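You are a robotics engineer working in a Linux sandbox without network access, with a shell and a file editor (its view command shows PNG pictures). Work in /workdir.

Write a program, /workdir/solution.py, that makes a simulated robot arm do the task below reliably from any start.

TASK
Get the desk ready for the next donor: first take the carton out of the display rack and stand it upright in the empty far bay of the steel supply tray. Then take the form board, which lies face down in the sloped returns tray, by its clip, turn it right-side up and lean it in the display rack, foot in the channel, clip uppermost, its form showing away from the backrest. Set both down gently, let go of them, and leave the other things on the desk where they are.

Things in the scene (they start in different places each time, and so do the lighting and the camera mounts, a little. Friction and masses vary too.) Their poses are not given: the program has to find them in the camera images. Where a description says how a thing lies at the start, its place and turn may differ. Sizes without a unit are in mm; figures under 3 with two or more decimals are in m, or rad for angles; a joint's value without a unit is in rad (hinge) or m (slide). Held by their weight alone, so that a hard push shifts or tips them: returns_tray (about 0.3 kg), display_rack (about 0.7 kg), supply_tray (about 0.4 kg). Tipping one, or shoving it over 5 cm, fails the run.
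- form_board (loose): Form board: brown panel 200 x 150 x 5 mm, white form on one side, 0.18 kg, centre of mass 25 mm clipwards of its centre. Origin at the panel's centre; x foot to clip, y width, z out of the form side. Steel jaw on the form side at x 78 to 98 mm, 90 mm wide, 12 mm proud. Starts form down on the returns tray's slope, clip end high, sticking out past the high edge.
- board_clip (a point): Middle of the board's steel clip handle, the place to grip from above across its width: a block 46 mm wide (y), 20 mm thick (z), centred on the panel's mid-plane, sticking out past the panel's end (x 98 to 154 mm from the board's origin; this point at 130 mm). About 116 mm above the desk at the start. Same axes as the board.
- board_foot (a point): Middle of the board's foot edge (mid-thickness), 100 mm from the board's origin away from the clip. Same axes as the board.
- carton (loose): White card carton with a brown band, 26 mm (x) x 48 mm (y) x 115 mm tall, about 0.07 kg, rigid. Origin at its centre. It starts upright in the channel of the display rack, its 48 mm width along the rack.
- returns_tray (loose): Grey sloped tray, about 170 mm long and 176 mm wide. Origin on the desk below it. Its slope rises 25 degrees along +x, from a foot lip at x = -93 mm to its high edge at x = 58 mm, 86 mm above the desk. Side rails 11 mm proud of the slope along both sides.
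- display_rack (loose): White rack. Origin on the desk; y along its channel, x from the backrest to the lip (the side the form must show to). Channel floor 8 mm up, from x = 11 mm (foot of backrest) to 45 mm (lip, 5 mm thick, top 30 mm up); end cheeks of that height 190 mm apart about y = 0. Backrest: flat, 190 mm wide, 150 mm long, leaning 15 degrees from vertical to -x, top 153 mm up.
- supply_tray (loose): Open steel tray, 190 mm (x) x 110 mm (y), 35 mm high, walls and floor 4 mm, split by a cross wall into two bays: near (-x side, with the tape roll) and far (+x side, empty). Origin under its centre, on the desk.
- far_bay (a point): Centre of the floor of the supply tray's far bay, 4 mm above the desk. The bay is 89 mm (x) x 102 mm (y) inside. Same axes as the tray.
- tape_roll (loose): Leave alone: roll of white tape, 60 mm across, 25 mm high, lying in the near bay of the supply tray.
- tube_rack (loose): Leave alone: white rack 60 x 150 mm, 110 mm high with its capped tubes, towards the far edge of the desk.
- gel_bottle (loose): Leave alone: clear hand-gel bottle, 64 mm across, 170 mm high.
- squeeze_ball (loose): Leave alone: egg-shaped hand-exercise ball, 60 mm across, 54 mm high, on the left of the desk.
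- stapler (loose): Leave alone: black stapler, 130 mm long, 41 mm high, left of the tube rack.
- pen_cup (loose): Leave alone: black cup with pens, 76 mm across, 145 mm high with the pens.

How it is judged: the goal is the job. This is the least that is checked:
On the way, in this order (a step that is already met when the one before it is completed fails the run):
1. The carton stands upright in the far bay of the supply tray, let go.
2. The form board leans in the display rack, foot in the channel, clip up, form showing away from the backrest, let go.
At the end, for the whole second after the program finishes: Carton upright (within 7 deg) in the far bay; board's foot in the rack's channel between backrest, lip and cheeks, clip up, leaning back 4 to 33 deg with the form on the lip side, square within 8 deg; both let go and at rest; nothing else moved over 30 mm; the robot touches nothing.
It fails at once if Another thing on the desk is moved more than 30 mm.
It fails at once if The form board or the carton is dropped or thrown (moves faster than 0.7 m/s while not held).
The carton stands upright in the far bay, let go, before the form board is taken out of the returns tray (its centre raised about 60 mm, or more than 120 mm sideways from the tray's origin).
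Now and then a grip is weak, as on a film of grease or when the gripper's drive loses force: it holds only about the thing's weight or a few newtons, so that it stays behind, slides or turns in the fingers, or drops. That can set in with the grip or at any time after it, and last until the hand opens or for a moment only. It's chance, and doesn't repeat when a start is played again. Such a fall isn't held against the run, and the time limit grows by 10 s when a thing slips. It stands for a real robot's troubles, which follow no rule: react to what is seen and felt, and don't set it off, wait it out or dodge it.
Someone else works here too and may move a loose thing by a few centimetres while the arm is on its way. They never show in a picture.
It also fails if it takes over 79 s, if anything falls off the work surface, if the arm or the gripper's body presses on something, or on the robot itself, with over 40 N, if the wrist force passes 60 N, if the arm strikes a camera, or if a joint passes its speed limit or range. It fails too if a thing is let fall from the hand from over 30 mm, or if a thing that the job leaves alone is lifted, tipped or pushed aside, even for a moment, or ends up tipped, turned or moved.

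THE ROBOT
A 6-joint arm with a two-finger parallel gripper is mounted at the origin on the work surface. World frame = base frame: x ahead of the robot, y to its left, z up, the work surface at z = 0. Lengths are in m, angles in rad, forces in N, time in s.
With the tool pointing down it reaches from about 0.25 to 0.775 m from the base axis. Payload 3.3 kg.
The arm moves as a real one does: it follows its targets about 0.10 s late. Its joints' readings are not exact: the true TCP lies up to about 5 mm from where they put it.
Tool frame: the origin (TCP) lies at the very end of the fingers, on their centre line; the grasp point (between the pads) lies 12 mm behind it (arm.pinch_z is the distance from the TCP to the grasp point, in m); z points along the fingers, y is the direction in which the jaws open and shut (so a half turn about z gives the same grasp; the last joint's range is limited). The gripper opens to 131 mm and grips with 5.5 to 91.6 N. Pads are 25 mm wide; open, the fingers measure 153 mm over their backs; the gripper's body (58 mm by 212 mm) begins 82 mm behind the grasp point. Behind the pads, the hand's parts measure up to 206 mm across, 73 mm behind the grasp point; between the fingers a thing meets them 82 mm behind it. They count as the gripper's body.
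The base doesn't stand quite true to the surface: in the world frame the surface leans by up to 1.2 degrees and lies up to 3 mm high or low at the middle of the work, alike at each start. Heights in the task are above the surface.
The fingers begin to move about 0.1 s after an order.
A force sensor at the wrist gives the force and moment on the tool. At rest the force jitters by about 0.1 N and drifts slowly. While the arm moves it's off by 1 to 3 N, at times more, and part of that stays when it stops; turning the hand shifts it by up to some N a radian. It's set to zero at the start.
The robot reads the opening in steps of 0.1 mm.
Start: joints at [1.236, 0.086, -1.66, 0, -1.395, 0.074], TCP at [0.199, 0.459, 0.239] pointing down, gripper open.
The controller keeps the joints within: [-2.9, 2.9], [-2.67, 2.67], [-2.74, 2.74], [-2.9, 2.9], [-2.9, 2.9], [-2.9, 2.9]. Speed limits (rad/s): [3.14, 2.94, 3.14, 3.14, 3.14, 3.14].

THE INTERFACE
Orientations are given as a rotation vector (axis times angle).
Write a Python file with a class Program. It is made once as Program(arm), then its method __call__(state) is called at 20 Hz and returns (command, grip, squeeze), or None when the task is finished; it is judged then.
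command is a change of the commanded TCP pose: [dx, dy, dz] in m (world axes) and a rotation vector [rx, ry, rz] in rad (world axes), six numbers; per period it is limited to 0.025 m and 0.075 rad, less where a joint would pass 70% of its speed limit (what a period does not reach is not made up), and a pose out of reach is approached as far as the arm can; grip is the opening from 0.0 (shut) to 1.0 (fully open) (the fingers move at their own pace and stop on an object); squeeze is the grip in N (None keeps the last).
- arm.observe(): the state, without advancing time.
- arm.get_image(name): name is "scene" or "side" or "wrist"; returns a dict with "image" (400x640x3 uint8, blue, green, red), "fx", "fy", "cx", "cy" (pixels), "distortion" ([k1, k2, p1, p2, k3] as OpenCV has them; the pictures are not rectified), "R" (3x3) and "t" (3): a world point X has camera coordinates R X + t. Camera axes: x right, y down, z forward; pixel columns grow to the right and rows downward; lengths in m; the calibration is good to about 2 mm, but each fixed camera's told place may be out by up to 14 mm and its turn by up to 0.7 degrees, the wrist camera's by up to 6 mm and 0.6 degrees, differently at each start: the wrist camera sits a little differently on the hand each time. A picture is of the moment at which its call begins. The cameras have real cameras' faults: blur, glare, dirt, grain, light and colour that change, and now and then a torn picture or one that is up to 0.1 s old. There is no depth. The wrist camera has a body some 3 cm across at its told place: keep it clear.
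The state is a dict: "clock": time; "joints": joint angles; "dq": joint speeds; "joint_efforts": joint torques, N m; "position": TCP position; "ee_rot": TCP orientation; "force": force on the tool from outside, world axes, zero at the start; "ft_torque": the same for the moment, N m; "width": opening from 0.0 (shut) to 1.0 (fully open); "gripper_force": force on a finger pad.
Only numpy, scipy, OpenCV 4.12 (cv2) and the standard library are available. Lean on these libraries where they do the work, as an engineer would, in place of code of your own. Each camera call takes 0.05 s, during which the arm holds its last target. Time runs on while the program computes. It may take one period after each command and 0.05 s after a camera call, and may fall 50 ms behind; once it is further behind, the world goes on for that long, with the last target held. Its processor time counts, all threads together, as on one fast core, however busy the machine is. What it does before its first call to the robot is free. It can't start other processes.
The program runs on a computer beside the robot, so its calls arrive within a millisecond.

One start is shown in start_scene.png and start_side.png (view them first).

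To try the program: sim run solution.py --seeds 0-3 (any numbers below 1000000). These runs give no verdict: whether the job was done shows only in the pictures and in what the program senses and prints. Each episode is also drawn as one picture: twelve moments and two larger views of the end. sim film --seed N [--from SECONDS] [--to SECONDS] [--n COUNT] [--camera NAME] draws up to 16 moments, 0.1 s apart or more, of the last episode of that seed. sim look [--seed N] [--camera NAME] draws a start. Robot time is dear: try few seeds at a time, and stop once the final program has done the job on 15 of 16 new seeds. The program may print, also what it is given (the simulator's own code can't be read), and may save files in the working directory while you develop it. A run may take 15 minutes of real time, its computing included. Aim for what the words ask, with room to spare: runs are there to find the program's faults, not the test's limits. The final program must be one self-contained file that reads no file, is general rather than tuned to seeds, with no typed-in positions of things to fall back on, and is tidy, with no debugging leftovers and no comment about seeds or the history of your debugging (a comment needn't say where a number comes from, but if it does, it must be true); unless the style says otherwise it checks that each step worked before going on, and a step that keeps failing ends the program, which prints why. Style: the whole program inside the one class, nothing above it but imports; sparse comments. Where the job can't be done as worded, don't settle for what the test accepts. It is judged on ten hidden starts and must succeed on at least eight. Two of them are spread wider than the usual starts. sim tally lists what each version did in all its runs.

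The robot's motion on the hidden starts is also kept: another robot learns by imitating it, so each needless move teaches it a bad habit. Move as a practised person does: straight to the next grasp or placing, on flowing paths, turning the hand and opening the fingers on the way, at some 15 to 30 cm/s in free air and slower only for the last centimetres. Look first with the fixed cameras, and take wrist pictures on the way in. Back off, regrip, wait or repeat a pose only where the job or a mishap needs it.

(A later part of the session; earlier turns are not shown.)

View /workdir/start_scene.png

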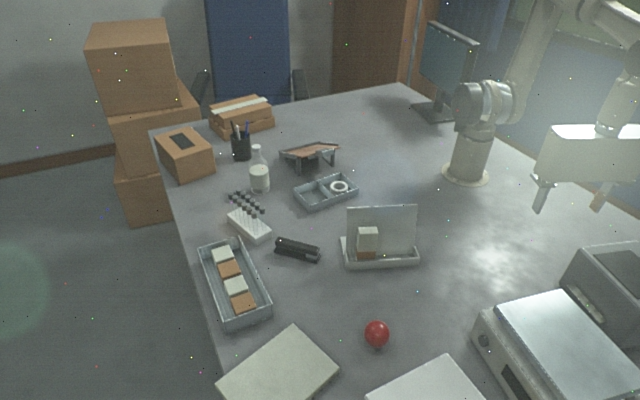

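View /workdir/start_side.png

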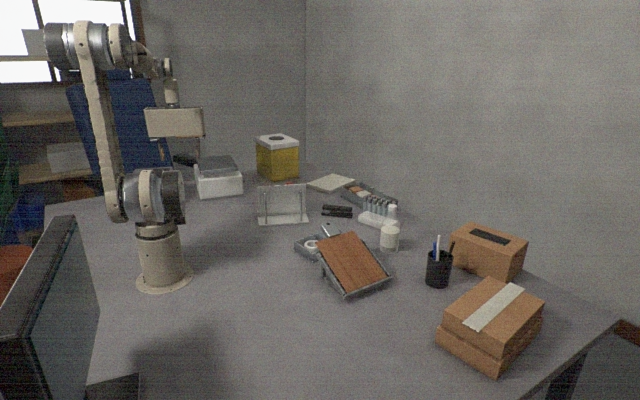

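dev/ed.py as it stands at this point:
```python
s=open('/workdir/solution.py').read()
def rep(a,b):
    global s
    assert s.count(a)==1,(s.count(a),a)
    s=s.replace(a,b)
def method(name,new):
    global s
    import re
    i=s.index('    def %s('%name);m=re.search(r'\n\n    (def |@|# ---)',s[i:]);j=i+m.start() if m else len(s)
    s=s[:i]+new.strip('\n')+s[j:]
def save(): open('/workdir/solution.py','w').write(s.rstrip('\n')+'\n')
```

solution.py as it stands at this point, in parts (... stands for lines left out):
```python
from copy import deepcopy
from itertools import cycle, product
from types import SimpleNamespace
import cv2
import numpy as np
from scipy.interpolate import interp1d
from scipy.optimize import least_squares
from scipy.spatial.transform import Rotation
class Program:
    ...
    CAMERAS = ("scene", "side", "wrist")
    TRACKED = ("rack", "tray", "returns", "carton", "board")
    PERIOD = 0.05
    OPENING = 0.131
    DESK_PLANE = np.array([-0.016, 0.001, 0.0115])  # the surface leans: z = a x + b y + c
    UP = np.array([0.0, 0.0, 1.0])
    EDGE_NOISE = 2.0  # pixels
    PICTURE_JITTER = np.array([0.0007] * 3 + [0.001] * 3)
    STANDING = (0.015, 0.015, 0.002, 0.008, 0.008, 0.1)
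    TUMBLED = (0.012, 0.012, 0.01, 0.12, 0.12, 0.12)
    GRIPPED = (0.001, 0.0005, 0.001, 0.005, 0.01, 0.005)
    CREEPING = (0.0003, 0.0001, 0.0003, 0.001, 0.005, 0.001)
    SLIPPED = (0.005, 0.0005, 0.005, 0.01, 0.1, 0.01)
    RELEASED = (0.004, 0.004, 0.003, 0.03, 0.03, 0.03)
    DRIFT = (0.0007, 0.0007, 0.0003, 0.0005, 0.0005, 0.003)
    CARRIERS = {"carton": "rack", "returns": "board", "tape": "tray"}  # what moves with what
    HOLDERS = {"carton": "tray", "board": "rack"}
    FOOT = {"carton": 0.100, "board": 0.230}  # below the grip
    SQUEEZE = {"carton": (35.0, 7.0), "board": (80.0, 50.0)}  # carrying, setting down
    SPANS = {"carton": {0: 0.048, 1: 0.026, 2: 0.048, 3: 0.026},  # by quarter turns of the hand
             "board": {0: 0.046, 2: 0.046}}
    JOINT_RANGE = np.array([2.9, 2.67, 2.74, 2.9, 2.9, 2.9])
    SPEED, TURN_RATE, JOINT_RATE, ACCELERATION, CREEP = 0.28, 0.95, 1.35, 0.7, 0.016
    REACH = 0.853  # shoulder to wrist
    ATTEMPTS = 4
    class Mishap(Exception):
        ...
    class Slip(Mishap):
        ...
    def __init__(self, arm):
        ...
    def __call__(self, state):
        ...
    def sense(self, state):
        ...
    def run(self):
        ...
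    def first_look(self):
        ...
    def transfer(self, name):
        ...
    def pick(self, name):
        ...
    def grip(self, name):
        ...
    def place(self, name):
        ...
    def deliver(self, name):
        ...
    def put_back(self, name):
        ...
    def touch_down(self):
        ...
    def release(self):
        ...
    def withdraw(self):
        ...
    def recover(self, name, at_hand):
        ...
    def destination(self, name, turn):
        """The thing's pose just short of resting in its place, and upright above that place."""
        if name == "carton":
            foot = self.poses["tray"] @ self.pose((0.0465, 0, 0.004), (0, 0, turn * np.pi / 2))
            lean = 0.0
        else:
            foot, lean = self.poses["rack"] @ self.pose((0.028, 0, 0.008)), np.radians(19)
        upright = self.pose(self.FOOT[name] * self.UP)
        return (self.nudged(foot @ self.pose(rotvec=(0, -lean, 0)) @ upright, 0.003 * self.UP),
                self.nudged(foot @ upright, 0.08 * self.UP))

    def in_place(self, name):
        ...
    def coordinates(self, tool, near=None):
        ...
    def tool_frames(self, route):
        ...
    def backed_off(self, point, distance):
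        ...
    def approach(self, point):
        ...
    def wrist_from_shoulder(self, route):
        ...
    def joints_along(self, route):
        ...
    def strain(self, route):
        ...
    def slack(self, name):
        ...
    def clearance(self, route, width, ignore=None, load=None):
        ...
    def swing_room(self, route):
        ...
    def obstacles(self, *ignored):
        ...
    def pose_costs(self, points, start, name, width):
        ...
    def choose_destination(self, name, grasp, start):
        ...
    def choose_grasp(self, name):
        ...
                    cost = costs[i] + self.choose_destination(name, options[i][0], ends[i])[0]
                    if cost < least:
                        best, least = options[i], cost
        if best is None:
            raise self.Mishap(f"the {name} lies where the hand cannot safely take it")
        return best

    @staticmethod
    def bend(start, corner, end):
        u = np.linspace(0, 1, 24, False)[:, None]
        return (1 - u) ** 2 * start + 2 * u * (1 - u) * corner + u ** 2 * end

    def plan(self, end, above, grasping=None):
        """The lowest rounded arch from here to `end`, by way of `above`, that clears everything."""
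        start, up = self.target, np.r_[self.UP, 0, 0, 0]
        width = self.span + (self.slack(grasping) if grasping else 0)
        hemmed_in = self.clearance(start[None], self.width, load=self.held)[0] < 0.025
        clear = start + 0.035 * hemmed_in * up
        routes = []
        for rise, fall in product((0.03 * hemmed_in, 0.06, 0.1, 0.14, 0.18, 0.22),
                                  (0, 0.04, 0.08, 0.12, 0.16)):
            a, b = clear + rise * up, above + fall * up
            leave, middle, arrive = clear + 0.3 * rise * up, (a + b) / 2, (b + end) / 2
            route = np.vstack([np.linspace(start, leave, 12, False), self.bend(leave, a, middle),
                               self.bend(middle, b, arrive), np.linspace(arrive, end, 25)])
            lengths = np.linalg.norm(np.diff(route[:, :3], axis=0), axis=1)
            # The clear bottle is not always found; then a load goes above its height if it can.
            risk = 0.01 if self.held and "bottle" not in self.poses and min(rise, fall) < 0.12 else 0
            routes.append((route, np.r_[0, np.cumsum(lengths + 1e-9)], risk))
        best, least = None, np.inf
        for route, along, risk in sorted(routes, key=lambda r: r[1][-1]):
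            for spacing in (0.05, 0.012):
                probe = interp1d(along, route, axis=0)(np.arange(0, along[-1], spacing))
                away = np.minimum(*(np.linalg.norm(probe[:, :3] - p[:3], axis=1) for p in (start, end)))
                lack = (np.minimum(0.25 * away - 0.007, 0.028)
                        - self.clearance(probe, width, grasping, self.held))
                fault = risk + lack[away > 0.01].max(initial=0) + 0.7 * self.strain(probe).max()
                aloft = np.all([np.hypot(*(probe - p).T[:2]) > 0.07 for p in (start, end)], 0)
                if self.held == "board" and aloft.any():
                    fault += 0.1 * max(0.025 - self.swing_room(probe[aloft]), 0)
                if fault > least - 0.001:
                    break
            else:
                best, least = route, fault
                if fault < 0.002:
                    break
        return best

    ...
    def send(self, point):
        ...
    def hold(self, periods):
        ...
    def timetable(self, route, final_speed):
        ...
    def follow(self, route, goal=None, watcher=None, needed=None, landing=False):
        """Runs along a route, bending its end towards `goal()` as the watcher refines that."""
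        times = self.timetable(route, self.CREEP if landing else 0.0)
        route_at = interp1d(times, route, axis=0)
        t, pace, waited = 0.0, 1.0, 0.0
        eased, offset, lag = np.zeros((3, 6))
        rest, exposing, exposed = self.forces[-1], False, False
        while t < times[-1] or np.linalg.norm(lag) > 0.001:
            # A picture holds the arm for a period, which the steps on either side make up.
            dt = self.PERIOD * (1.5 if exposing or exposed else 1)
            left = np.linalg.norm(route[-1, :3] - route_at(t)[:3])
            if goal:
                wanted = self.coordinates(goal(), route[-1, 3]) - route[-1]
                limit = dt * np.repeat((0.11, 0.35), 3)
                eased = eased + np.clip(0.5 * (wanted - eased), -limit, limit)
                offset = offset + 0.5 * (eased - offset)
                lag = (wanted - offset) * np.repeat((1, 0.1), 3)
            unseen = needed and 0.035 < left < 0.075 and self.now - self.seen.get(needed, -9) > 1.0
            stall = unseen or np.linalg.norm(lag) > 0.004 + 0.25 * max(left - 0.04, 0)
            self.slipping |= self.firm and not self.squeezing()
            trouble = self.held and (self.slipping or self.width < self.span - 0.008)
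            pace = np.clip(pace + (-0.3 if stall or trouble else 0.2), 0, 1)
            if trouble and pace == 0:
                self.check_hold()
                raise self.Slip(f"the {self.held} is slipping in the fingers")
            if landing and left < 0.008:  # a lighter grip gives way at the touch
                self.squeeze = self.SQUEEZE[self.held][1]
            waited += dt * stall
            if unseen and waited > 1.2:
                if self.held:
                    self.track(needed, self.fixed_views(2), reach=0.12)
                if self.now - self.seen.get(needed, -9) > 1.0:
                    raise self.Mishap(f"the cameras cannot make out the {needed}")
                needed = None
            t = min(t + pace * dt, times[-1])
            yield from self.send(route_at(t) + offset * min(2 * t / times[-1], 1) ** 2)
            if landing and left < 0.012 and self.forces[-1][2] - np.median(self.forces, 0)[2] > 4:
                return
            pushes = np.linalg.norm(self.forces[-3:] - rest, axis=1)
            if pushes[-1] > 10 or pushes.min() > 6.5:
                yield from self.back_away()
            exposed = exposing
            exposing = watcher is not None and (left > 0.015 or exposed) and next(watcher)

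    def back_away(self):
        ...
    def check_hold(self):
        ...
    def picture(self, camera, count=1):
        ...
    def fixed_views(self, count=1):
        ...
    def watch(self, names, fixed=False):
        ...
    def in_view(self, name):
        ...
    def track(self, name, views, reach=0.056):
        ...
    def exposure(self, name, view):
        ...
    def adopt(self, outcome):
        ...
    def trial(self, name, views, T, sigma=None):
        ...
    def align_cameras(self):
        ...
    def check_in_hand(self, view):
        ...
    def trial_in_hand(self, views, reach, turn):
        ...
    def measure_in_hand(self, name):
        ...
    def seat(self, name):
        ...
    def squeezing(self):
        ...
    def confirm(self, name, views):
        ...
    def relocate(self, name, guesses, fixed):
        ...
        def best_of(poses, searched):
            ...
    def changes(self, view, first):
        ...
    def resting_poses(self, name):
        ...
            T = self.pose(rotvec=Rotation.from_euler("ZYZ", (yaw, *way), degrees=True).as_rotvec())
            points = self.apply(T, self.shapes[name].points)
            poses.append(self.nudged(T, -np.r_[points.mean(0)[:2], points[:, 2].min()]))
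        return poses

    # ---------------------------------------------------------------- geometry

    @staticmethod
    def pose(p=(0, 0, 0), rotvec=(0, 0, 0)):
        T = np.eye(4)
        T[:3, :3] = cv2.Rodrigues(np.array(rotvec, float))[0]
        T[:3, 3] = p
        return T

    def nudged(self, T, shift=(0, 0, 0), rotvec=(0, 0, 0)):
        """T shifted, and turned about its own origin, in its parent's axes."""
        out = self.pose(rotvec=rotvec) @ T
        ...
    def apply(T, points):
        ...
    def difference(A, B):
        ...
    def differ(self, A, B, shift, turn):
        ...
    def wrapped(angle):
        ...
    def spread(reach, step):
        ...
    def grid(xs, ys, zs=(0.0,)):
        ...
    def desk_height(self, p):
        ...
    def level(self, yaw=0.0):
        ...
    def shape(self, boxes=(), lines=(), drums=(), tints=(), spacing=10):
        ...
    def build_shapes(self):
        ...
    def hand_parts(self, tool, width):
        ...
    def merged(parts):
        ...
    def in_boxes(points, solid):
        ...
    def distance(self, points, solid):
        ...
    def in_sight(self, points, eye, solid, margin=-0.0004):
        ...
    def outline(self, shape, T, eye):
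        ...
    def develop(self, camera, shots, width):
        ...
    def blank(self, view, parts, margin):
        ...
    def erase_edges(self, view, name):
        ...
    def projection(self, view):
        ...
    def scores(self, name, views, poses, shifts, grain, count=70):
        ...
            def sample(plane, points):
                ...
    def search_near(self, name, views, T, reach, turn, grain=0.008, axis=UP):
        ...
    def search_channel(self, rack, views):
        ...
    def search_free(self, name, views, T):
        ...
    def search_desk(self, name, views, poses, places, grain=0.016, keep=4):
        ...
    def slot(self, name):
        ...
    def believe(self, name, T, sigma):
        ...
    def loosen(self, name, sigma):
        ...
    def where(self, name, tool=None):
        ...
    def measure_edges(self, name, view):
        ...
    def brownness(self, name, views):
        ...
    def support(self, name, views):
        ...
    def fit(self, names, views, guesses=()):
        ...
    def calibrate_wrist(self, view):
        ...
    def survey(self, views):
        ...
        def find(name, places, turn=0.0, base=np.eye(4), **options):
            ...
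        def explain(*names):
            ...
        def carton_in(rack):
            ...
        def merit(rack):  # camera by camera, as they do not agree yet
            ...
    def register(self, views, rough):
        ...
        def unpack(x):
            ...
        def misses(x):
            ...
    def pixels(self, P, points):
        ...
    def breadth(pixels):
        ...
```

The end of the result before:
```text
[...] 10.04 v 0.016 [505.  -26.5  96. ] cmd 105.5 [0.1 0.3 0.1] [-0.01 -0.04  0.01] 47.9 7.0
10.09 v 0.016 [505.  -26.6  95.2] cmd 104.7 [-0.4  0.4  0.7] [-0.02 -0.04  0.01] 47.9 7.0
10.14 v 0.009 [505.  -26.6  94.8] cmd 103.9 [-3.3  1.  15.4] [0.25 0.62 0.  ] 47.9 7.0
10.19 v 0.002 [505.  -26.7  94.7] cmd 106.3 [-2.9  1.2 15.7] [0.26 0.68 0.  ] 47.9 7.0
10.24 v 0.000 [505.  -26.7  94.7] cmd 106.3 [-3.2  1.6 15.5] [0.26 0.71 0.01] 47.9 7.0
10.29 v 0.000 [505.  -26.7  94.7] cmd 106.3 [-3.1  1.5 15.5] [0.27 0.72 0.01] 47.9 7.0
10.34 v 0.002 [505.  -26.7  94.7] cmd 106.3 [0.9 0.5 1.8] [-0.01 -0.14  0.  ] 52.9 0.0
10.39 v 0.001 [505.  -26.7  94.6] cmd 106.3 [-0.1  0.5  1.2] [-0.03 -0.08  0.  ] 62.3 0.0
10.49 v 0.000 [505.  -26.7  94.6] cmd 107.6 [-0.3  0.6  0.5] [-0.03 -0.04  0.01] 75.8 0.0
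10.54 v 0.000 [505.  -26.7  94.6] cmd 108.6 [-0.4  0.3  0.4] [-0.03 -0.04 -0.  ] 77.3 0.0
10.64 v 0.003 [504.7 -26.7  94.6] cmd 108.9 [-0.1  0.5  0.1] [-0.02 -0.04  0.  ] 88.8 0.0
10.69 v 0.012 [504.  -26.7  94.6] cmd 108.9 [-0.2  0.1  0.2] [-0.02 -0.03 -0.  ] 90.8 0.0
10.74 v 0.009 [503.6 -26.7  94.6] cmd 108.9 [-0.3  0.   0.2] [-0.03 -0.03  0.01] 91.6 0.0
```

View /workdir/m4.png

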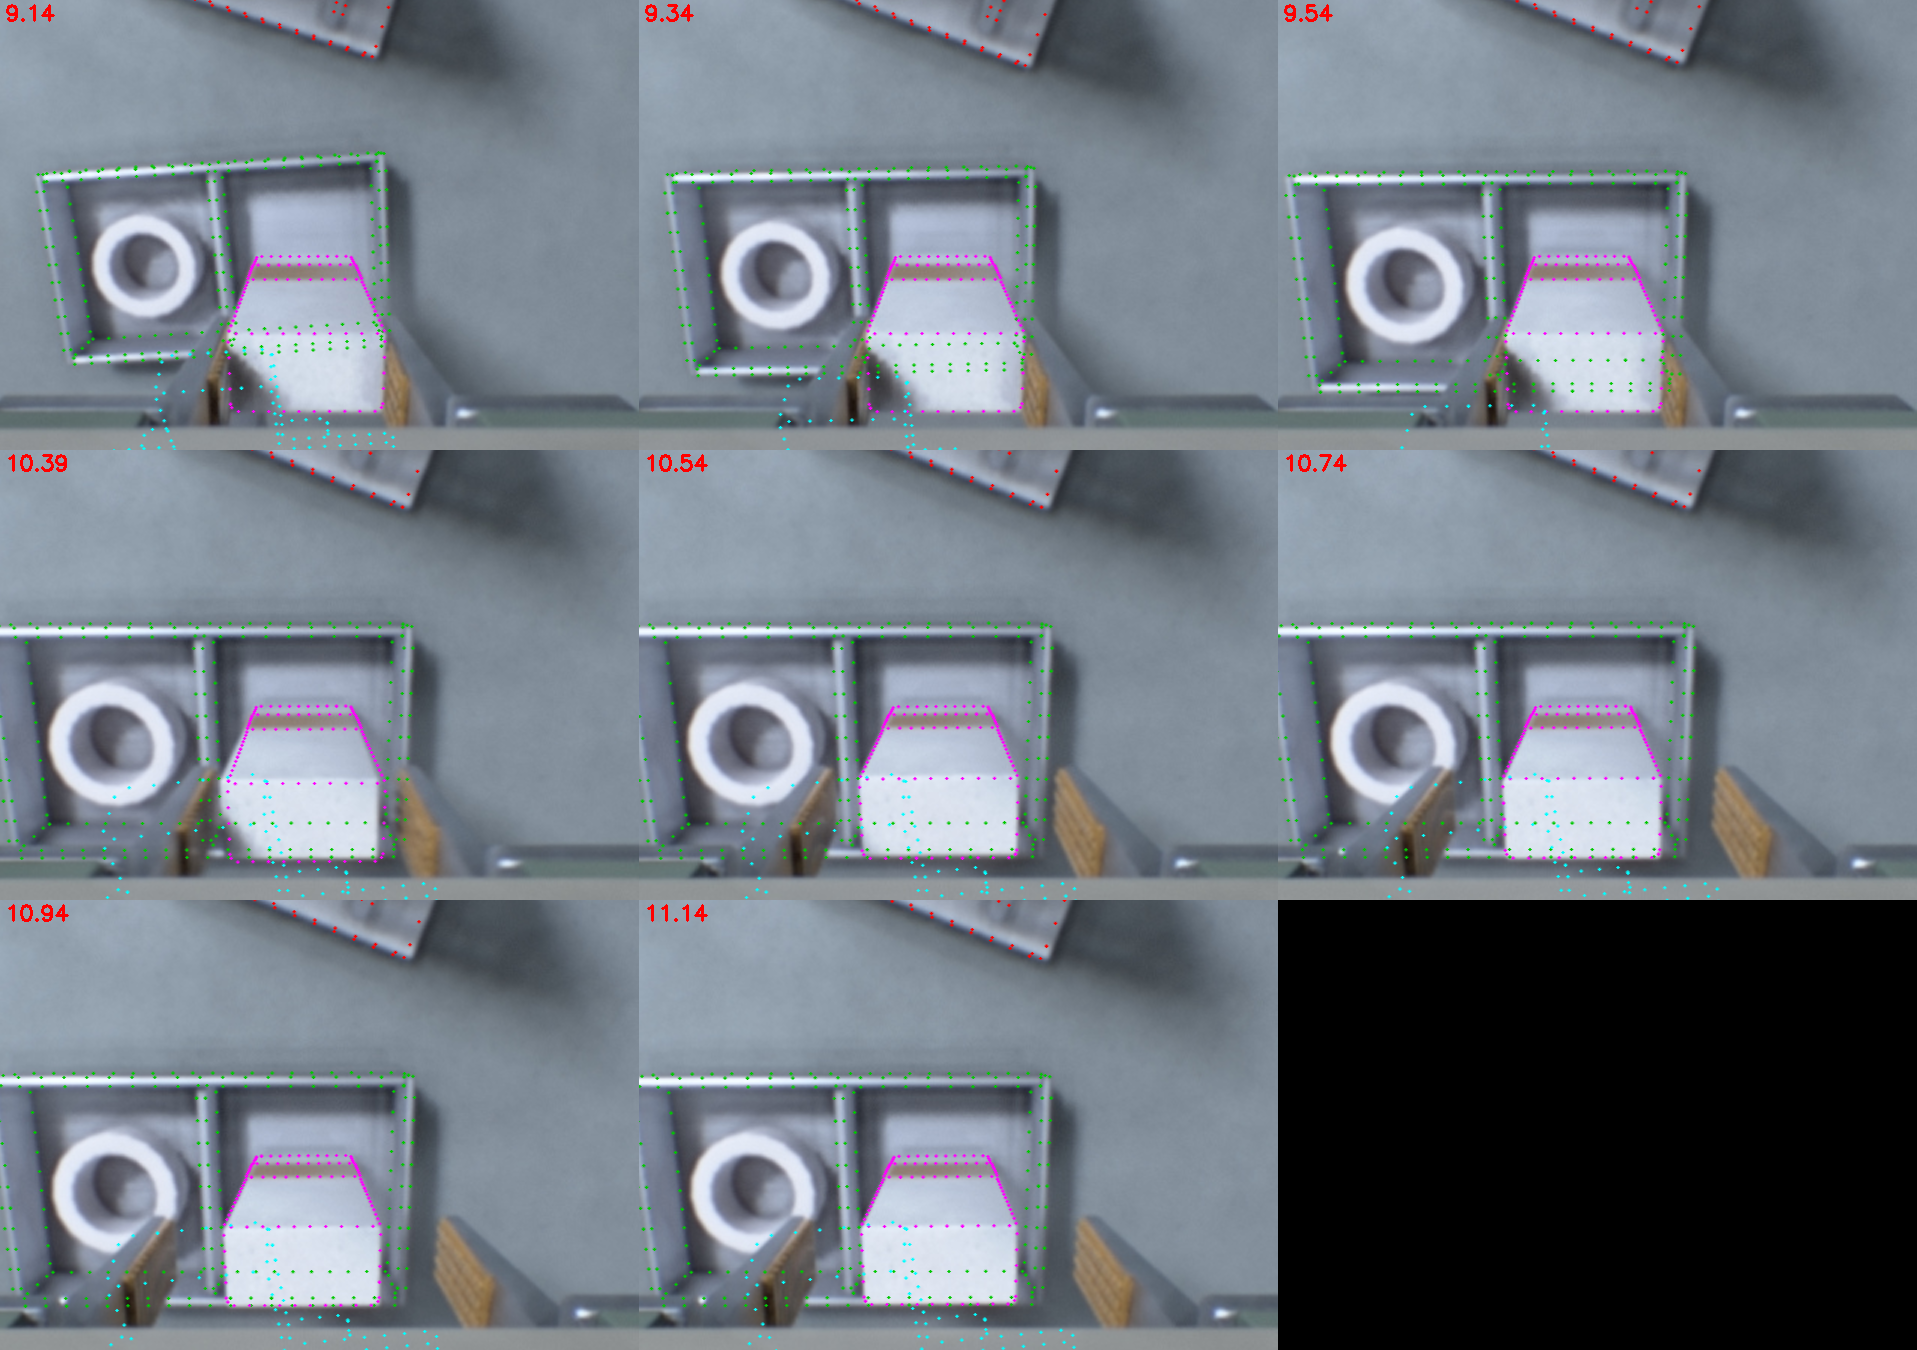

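```bash
cd /workdir/dev && cat > e1.py <<'E'
from ed import *
rep('''            foot = self.poses["tray"] @ self.pose((0.0465, 0, 0.004), (0, 0, turn * np.pi / 2))
''','''            bay = self.poses["tray"] @ self.pose((0.0465, 0, 0.004))
            x, y, _ = self.apply(np.linalg.inv(bay), self.poses["board"][:3, 3])
            aside = -np.sign(y) * np.clip(0.1 - np.hypot(x, y), 0, 0.015)  # the clip may overhang
            foot = bay @ self.pose((0, aside, 0), (0, 0, turn * np.pi / 2))
''')
rep('''        route_at = interp1d(times, route, axis=0)
''','''        route_at, along = interp1d(times, route, axis=0), self.mileage(route)
''')
rep("left = np.linalg.norm(route[-1, :3] - route_at(t)[:3])","left = along[-1] - np.interp(t, times, along)")
rep('''            lengths = np.linalg.norm(np.diff(route[:, :3], axis=0), axis=1)
''','')
rep("np.r_[0, np.cumsum(lengths + 1e-9)]","self.mileage(route)")
rep('''    def plan(self''','''    @staticmethod
    def mileage(route):
        return np.r_[0, np.cumsum(np.linalg.norm(np.diff(route[:, :3], axis=0), axis=1) + 1e-9)]

    def plan(self''')
save()
E
python3 e1.py; cd ..; python3 dev/t5.py | grep -E '^(15|11|10| 4| 0| 8)'; sim run solution.py --seeds 200-203
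```

```text
 0 0 0.09 | c 40/ 23 z250 st 0 T2.0 p  0 | c 12/  3 z312 st 0 T3.0 p  0 y  83 | c 32/ 22 z193 st 0 T2.2 p 31 | c 29/  6 z431 st 0 T3.8 p-53 y  73
 0 1 0.11 | c 37/ 23 z250 st 0 T2.0 p  0 | c 12/  3 z293 st 0 T3.0 p  0 y  83 | c 31/ 22 z193 st 0 T2.2 p 31 | c 29/  6 z431 st 0 T3.9 p-53 y  54
 4 0 0.10 | c 37/ 23 z250 st 0 T1.8 p  0 | c 10/  1 z292 st 0 T3.2 p -0 y  91 | c 25/ 15 z192 st 0 T2.4 p 31 | c 29/  6 z429 st 0 T4.1 p-53 y  63
 4 1 0.11 | c 37/ 23 z250 st 0 T1.8 p  0 | c 10/  1 z311 st 0 T3.3 p -0 y  91 | c 32/ 21 z221 st 0 T2.6 p 31 | c 27/  6 z429 st 0 T4.3 p-53 y  83
 8 0 0.10 | c 37/ 23 z250 st 0 T2.2 p  0 | c 14/  4 z308 st 0 T3.4 p  0 y  92 | c 18/ 18 z228 st 0 T2.2 p 20 | c 28/  2 z427 st 0 T4.1 p-64 y  66
 8 1 0.11 | c 39/ 23 z250 st 0 T2.0 p  0 | c 14/  4 z308 st 0 T3.6 p  0 y  92 | c 25/ 22 z227 st 0 T2.5 p 31 | c 26/  2 z427 st 0 T4.5 p-53 y  79
10 0 0.11 | c 38/ 23 z250 st 0 T2.4 p  0 | c 16/  2 z309 st 0 T3.2 p  0 y  85 | c 11/  7 z223 st 0 T2.4 p  8 | c 26/  5 z421 st 0 T4.0 p-76 y  73
10 1 0.11 | c 38/ 23 z250 st 0 T2.4 p  0 | c 16/  2 z309 st 0 T3.2 p  0 y  85 | c 25/ 18 z222 st 0 T2.4 p 20 | c 29/  5 z427 st 0 T4.1 p-64 y  59
11 0 0.14 | c 38/ 23 z250 st 0 T2.7 p  0 | c 11/  2 z309 st 0 T2.8 p  0 y  97 | c  5/  3 z295 st 0 T2.5 p  3 | c 20/  7 z444 st 0 T3.6 p-82 y  57
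11 1 0.12 | c 37/ 23 z250 st 0 T2.5 p  0 | c 11/  2 z309 st 0 T2.9 p  0 y  97 | c 32/ 22 z192 st 0 T1.9 p 31 | c 29/  7 z444 st 0 T3.8 p-53 y  57
15 0 0.13 | c 37/ 23 z250 st 0 T2.6 p  0 | c 20/ -0 z290 st 0 T2.6 p -0 y  83 | c 32/ 22 z194 st 0 T1.8 p 31 | c 28/  4 z443 st 0 T3.5 p-53 y  66
15 1 0.14 | c 37/ 23 z250 st 0 T2.6 p  0 | c 20/ -0 z290 st 0 T2.7 p -0 y  83 | c 32/ 22 z194 st 0 T2.0 p 31 | c 29/  4 z443 st 0 T3.8 p-53 y  46
seed 200: ran (17.92 s, 0.72 s of it while the program computed)
  peaks (forces smoothed over 0.04 s; joint_speed as a share of its limit): {'wrist_N': 11.21, 'joint_speed': 0.4}
  printed:
    Done: the carton stands in the far bay and the board leans in the rack.
seed 201: ran (18.55 s, 0.9 s of it while the program computed)
  peaks (forces smoothed over 0.04 s; joint_speed as a share of its limit): {'wrist_N': 8.3, 'joint_speed': 0.48}
  printed:
    Done: the carton stands in the far bay and the board leans in the rack.
seed 202: ran (16.63 s, 0.78 s of it while the program computed)
  peaks (forces smoothed over 0.04 s; joint_speed as a share of its limit): {'wrist_N': 11.34, 'joint_speed': 0.39}
  printed:
    Done: the carton stands in the far bay and the board leans in the rack.
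seed 203: ran (4.46 s, 2.21 s of it while the program computed)
  peaks (forces smoothed over 0.04 s; joint_speed as a share of its limit): {'wrist_N': 0.03, 'joint_speed': 0.0}
  printed:
    Stopped: could not find the tray.
seed 200 drawn, picture: /workdir/pics/film_78_200.png
seed 201 drawn, picture: /workdir/pics/film_78_201.png
seed 202 drawn, picture: /workdir/pics/film_78_202.png
4 run
```

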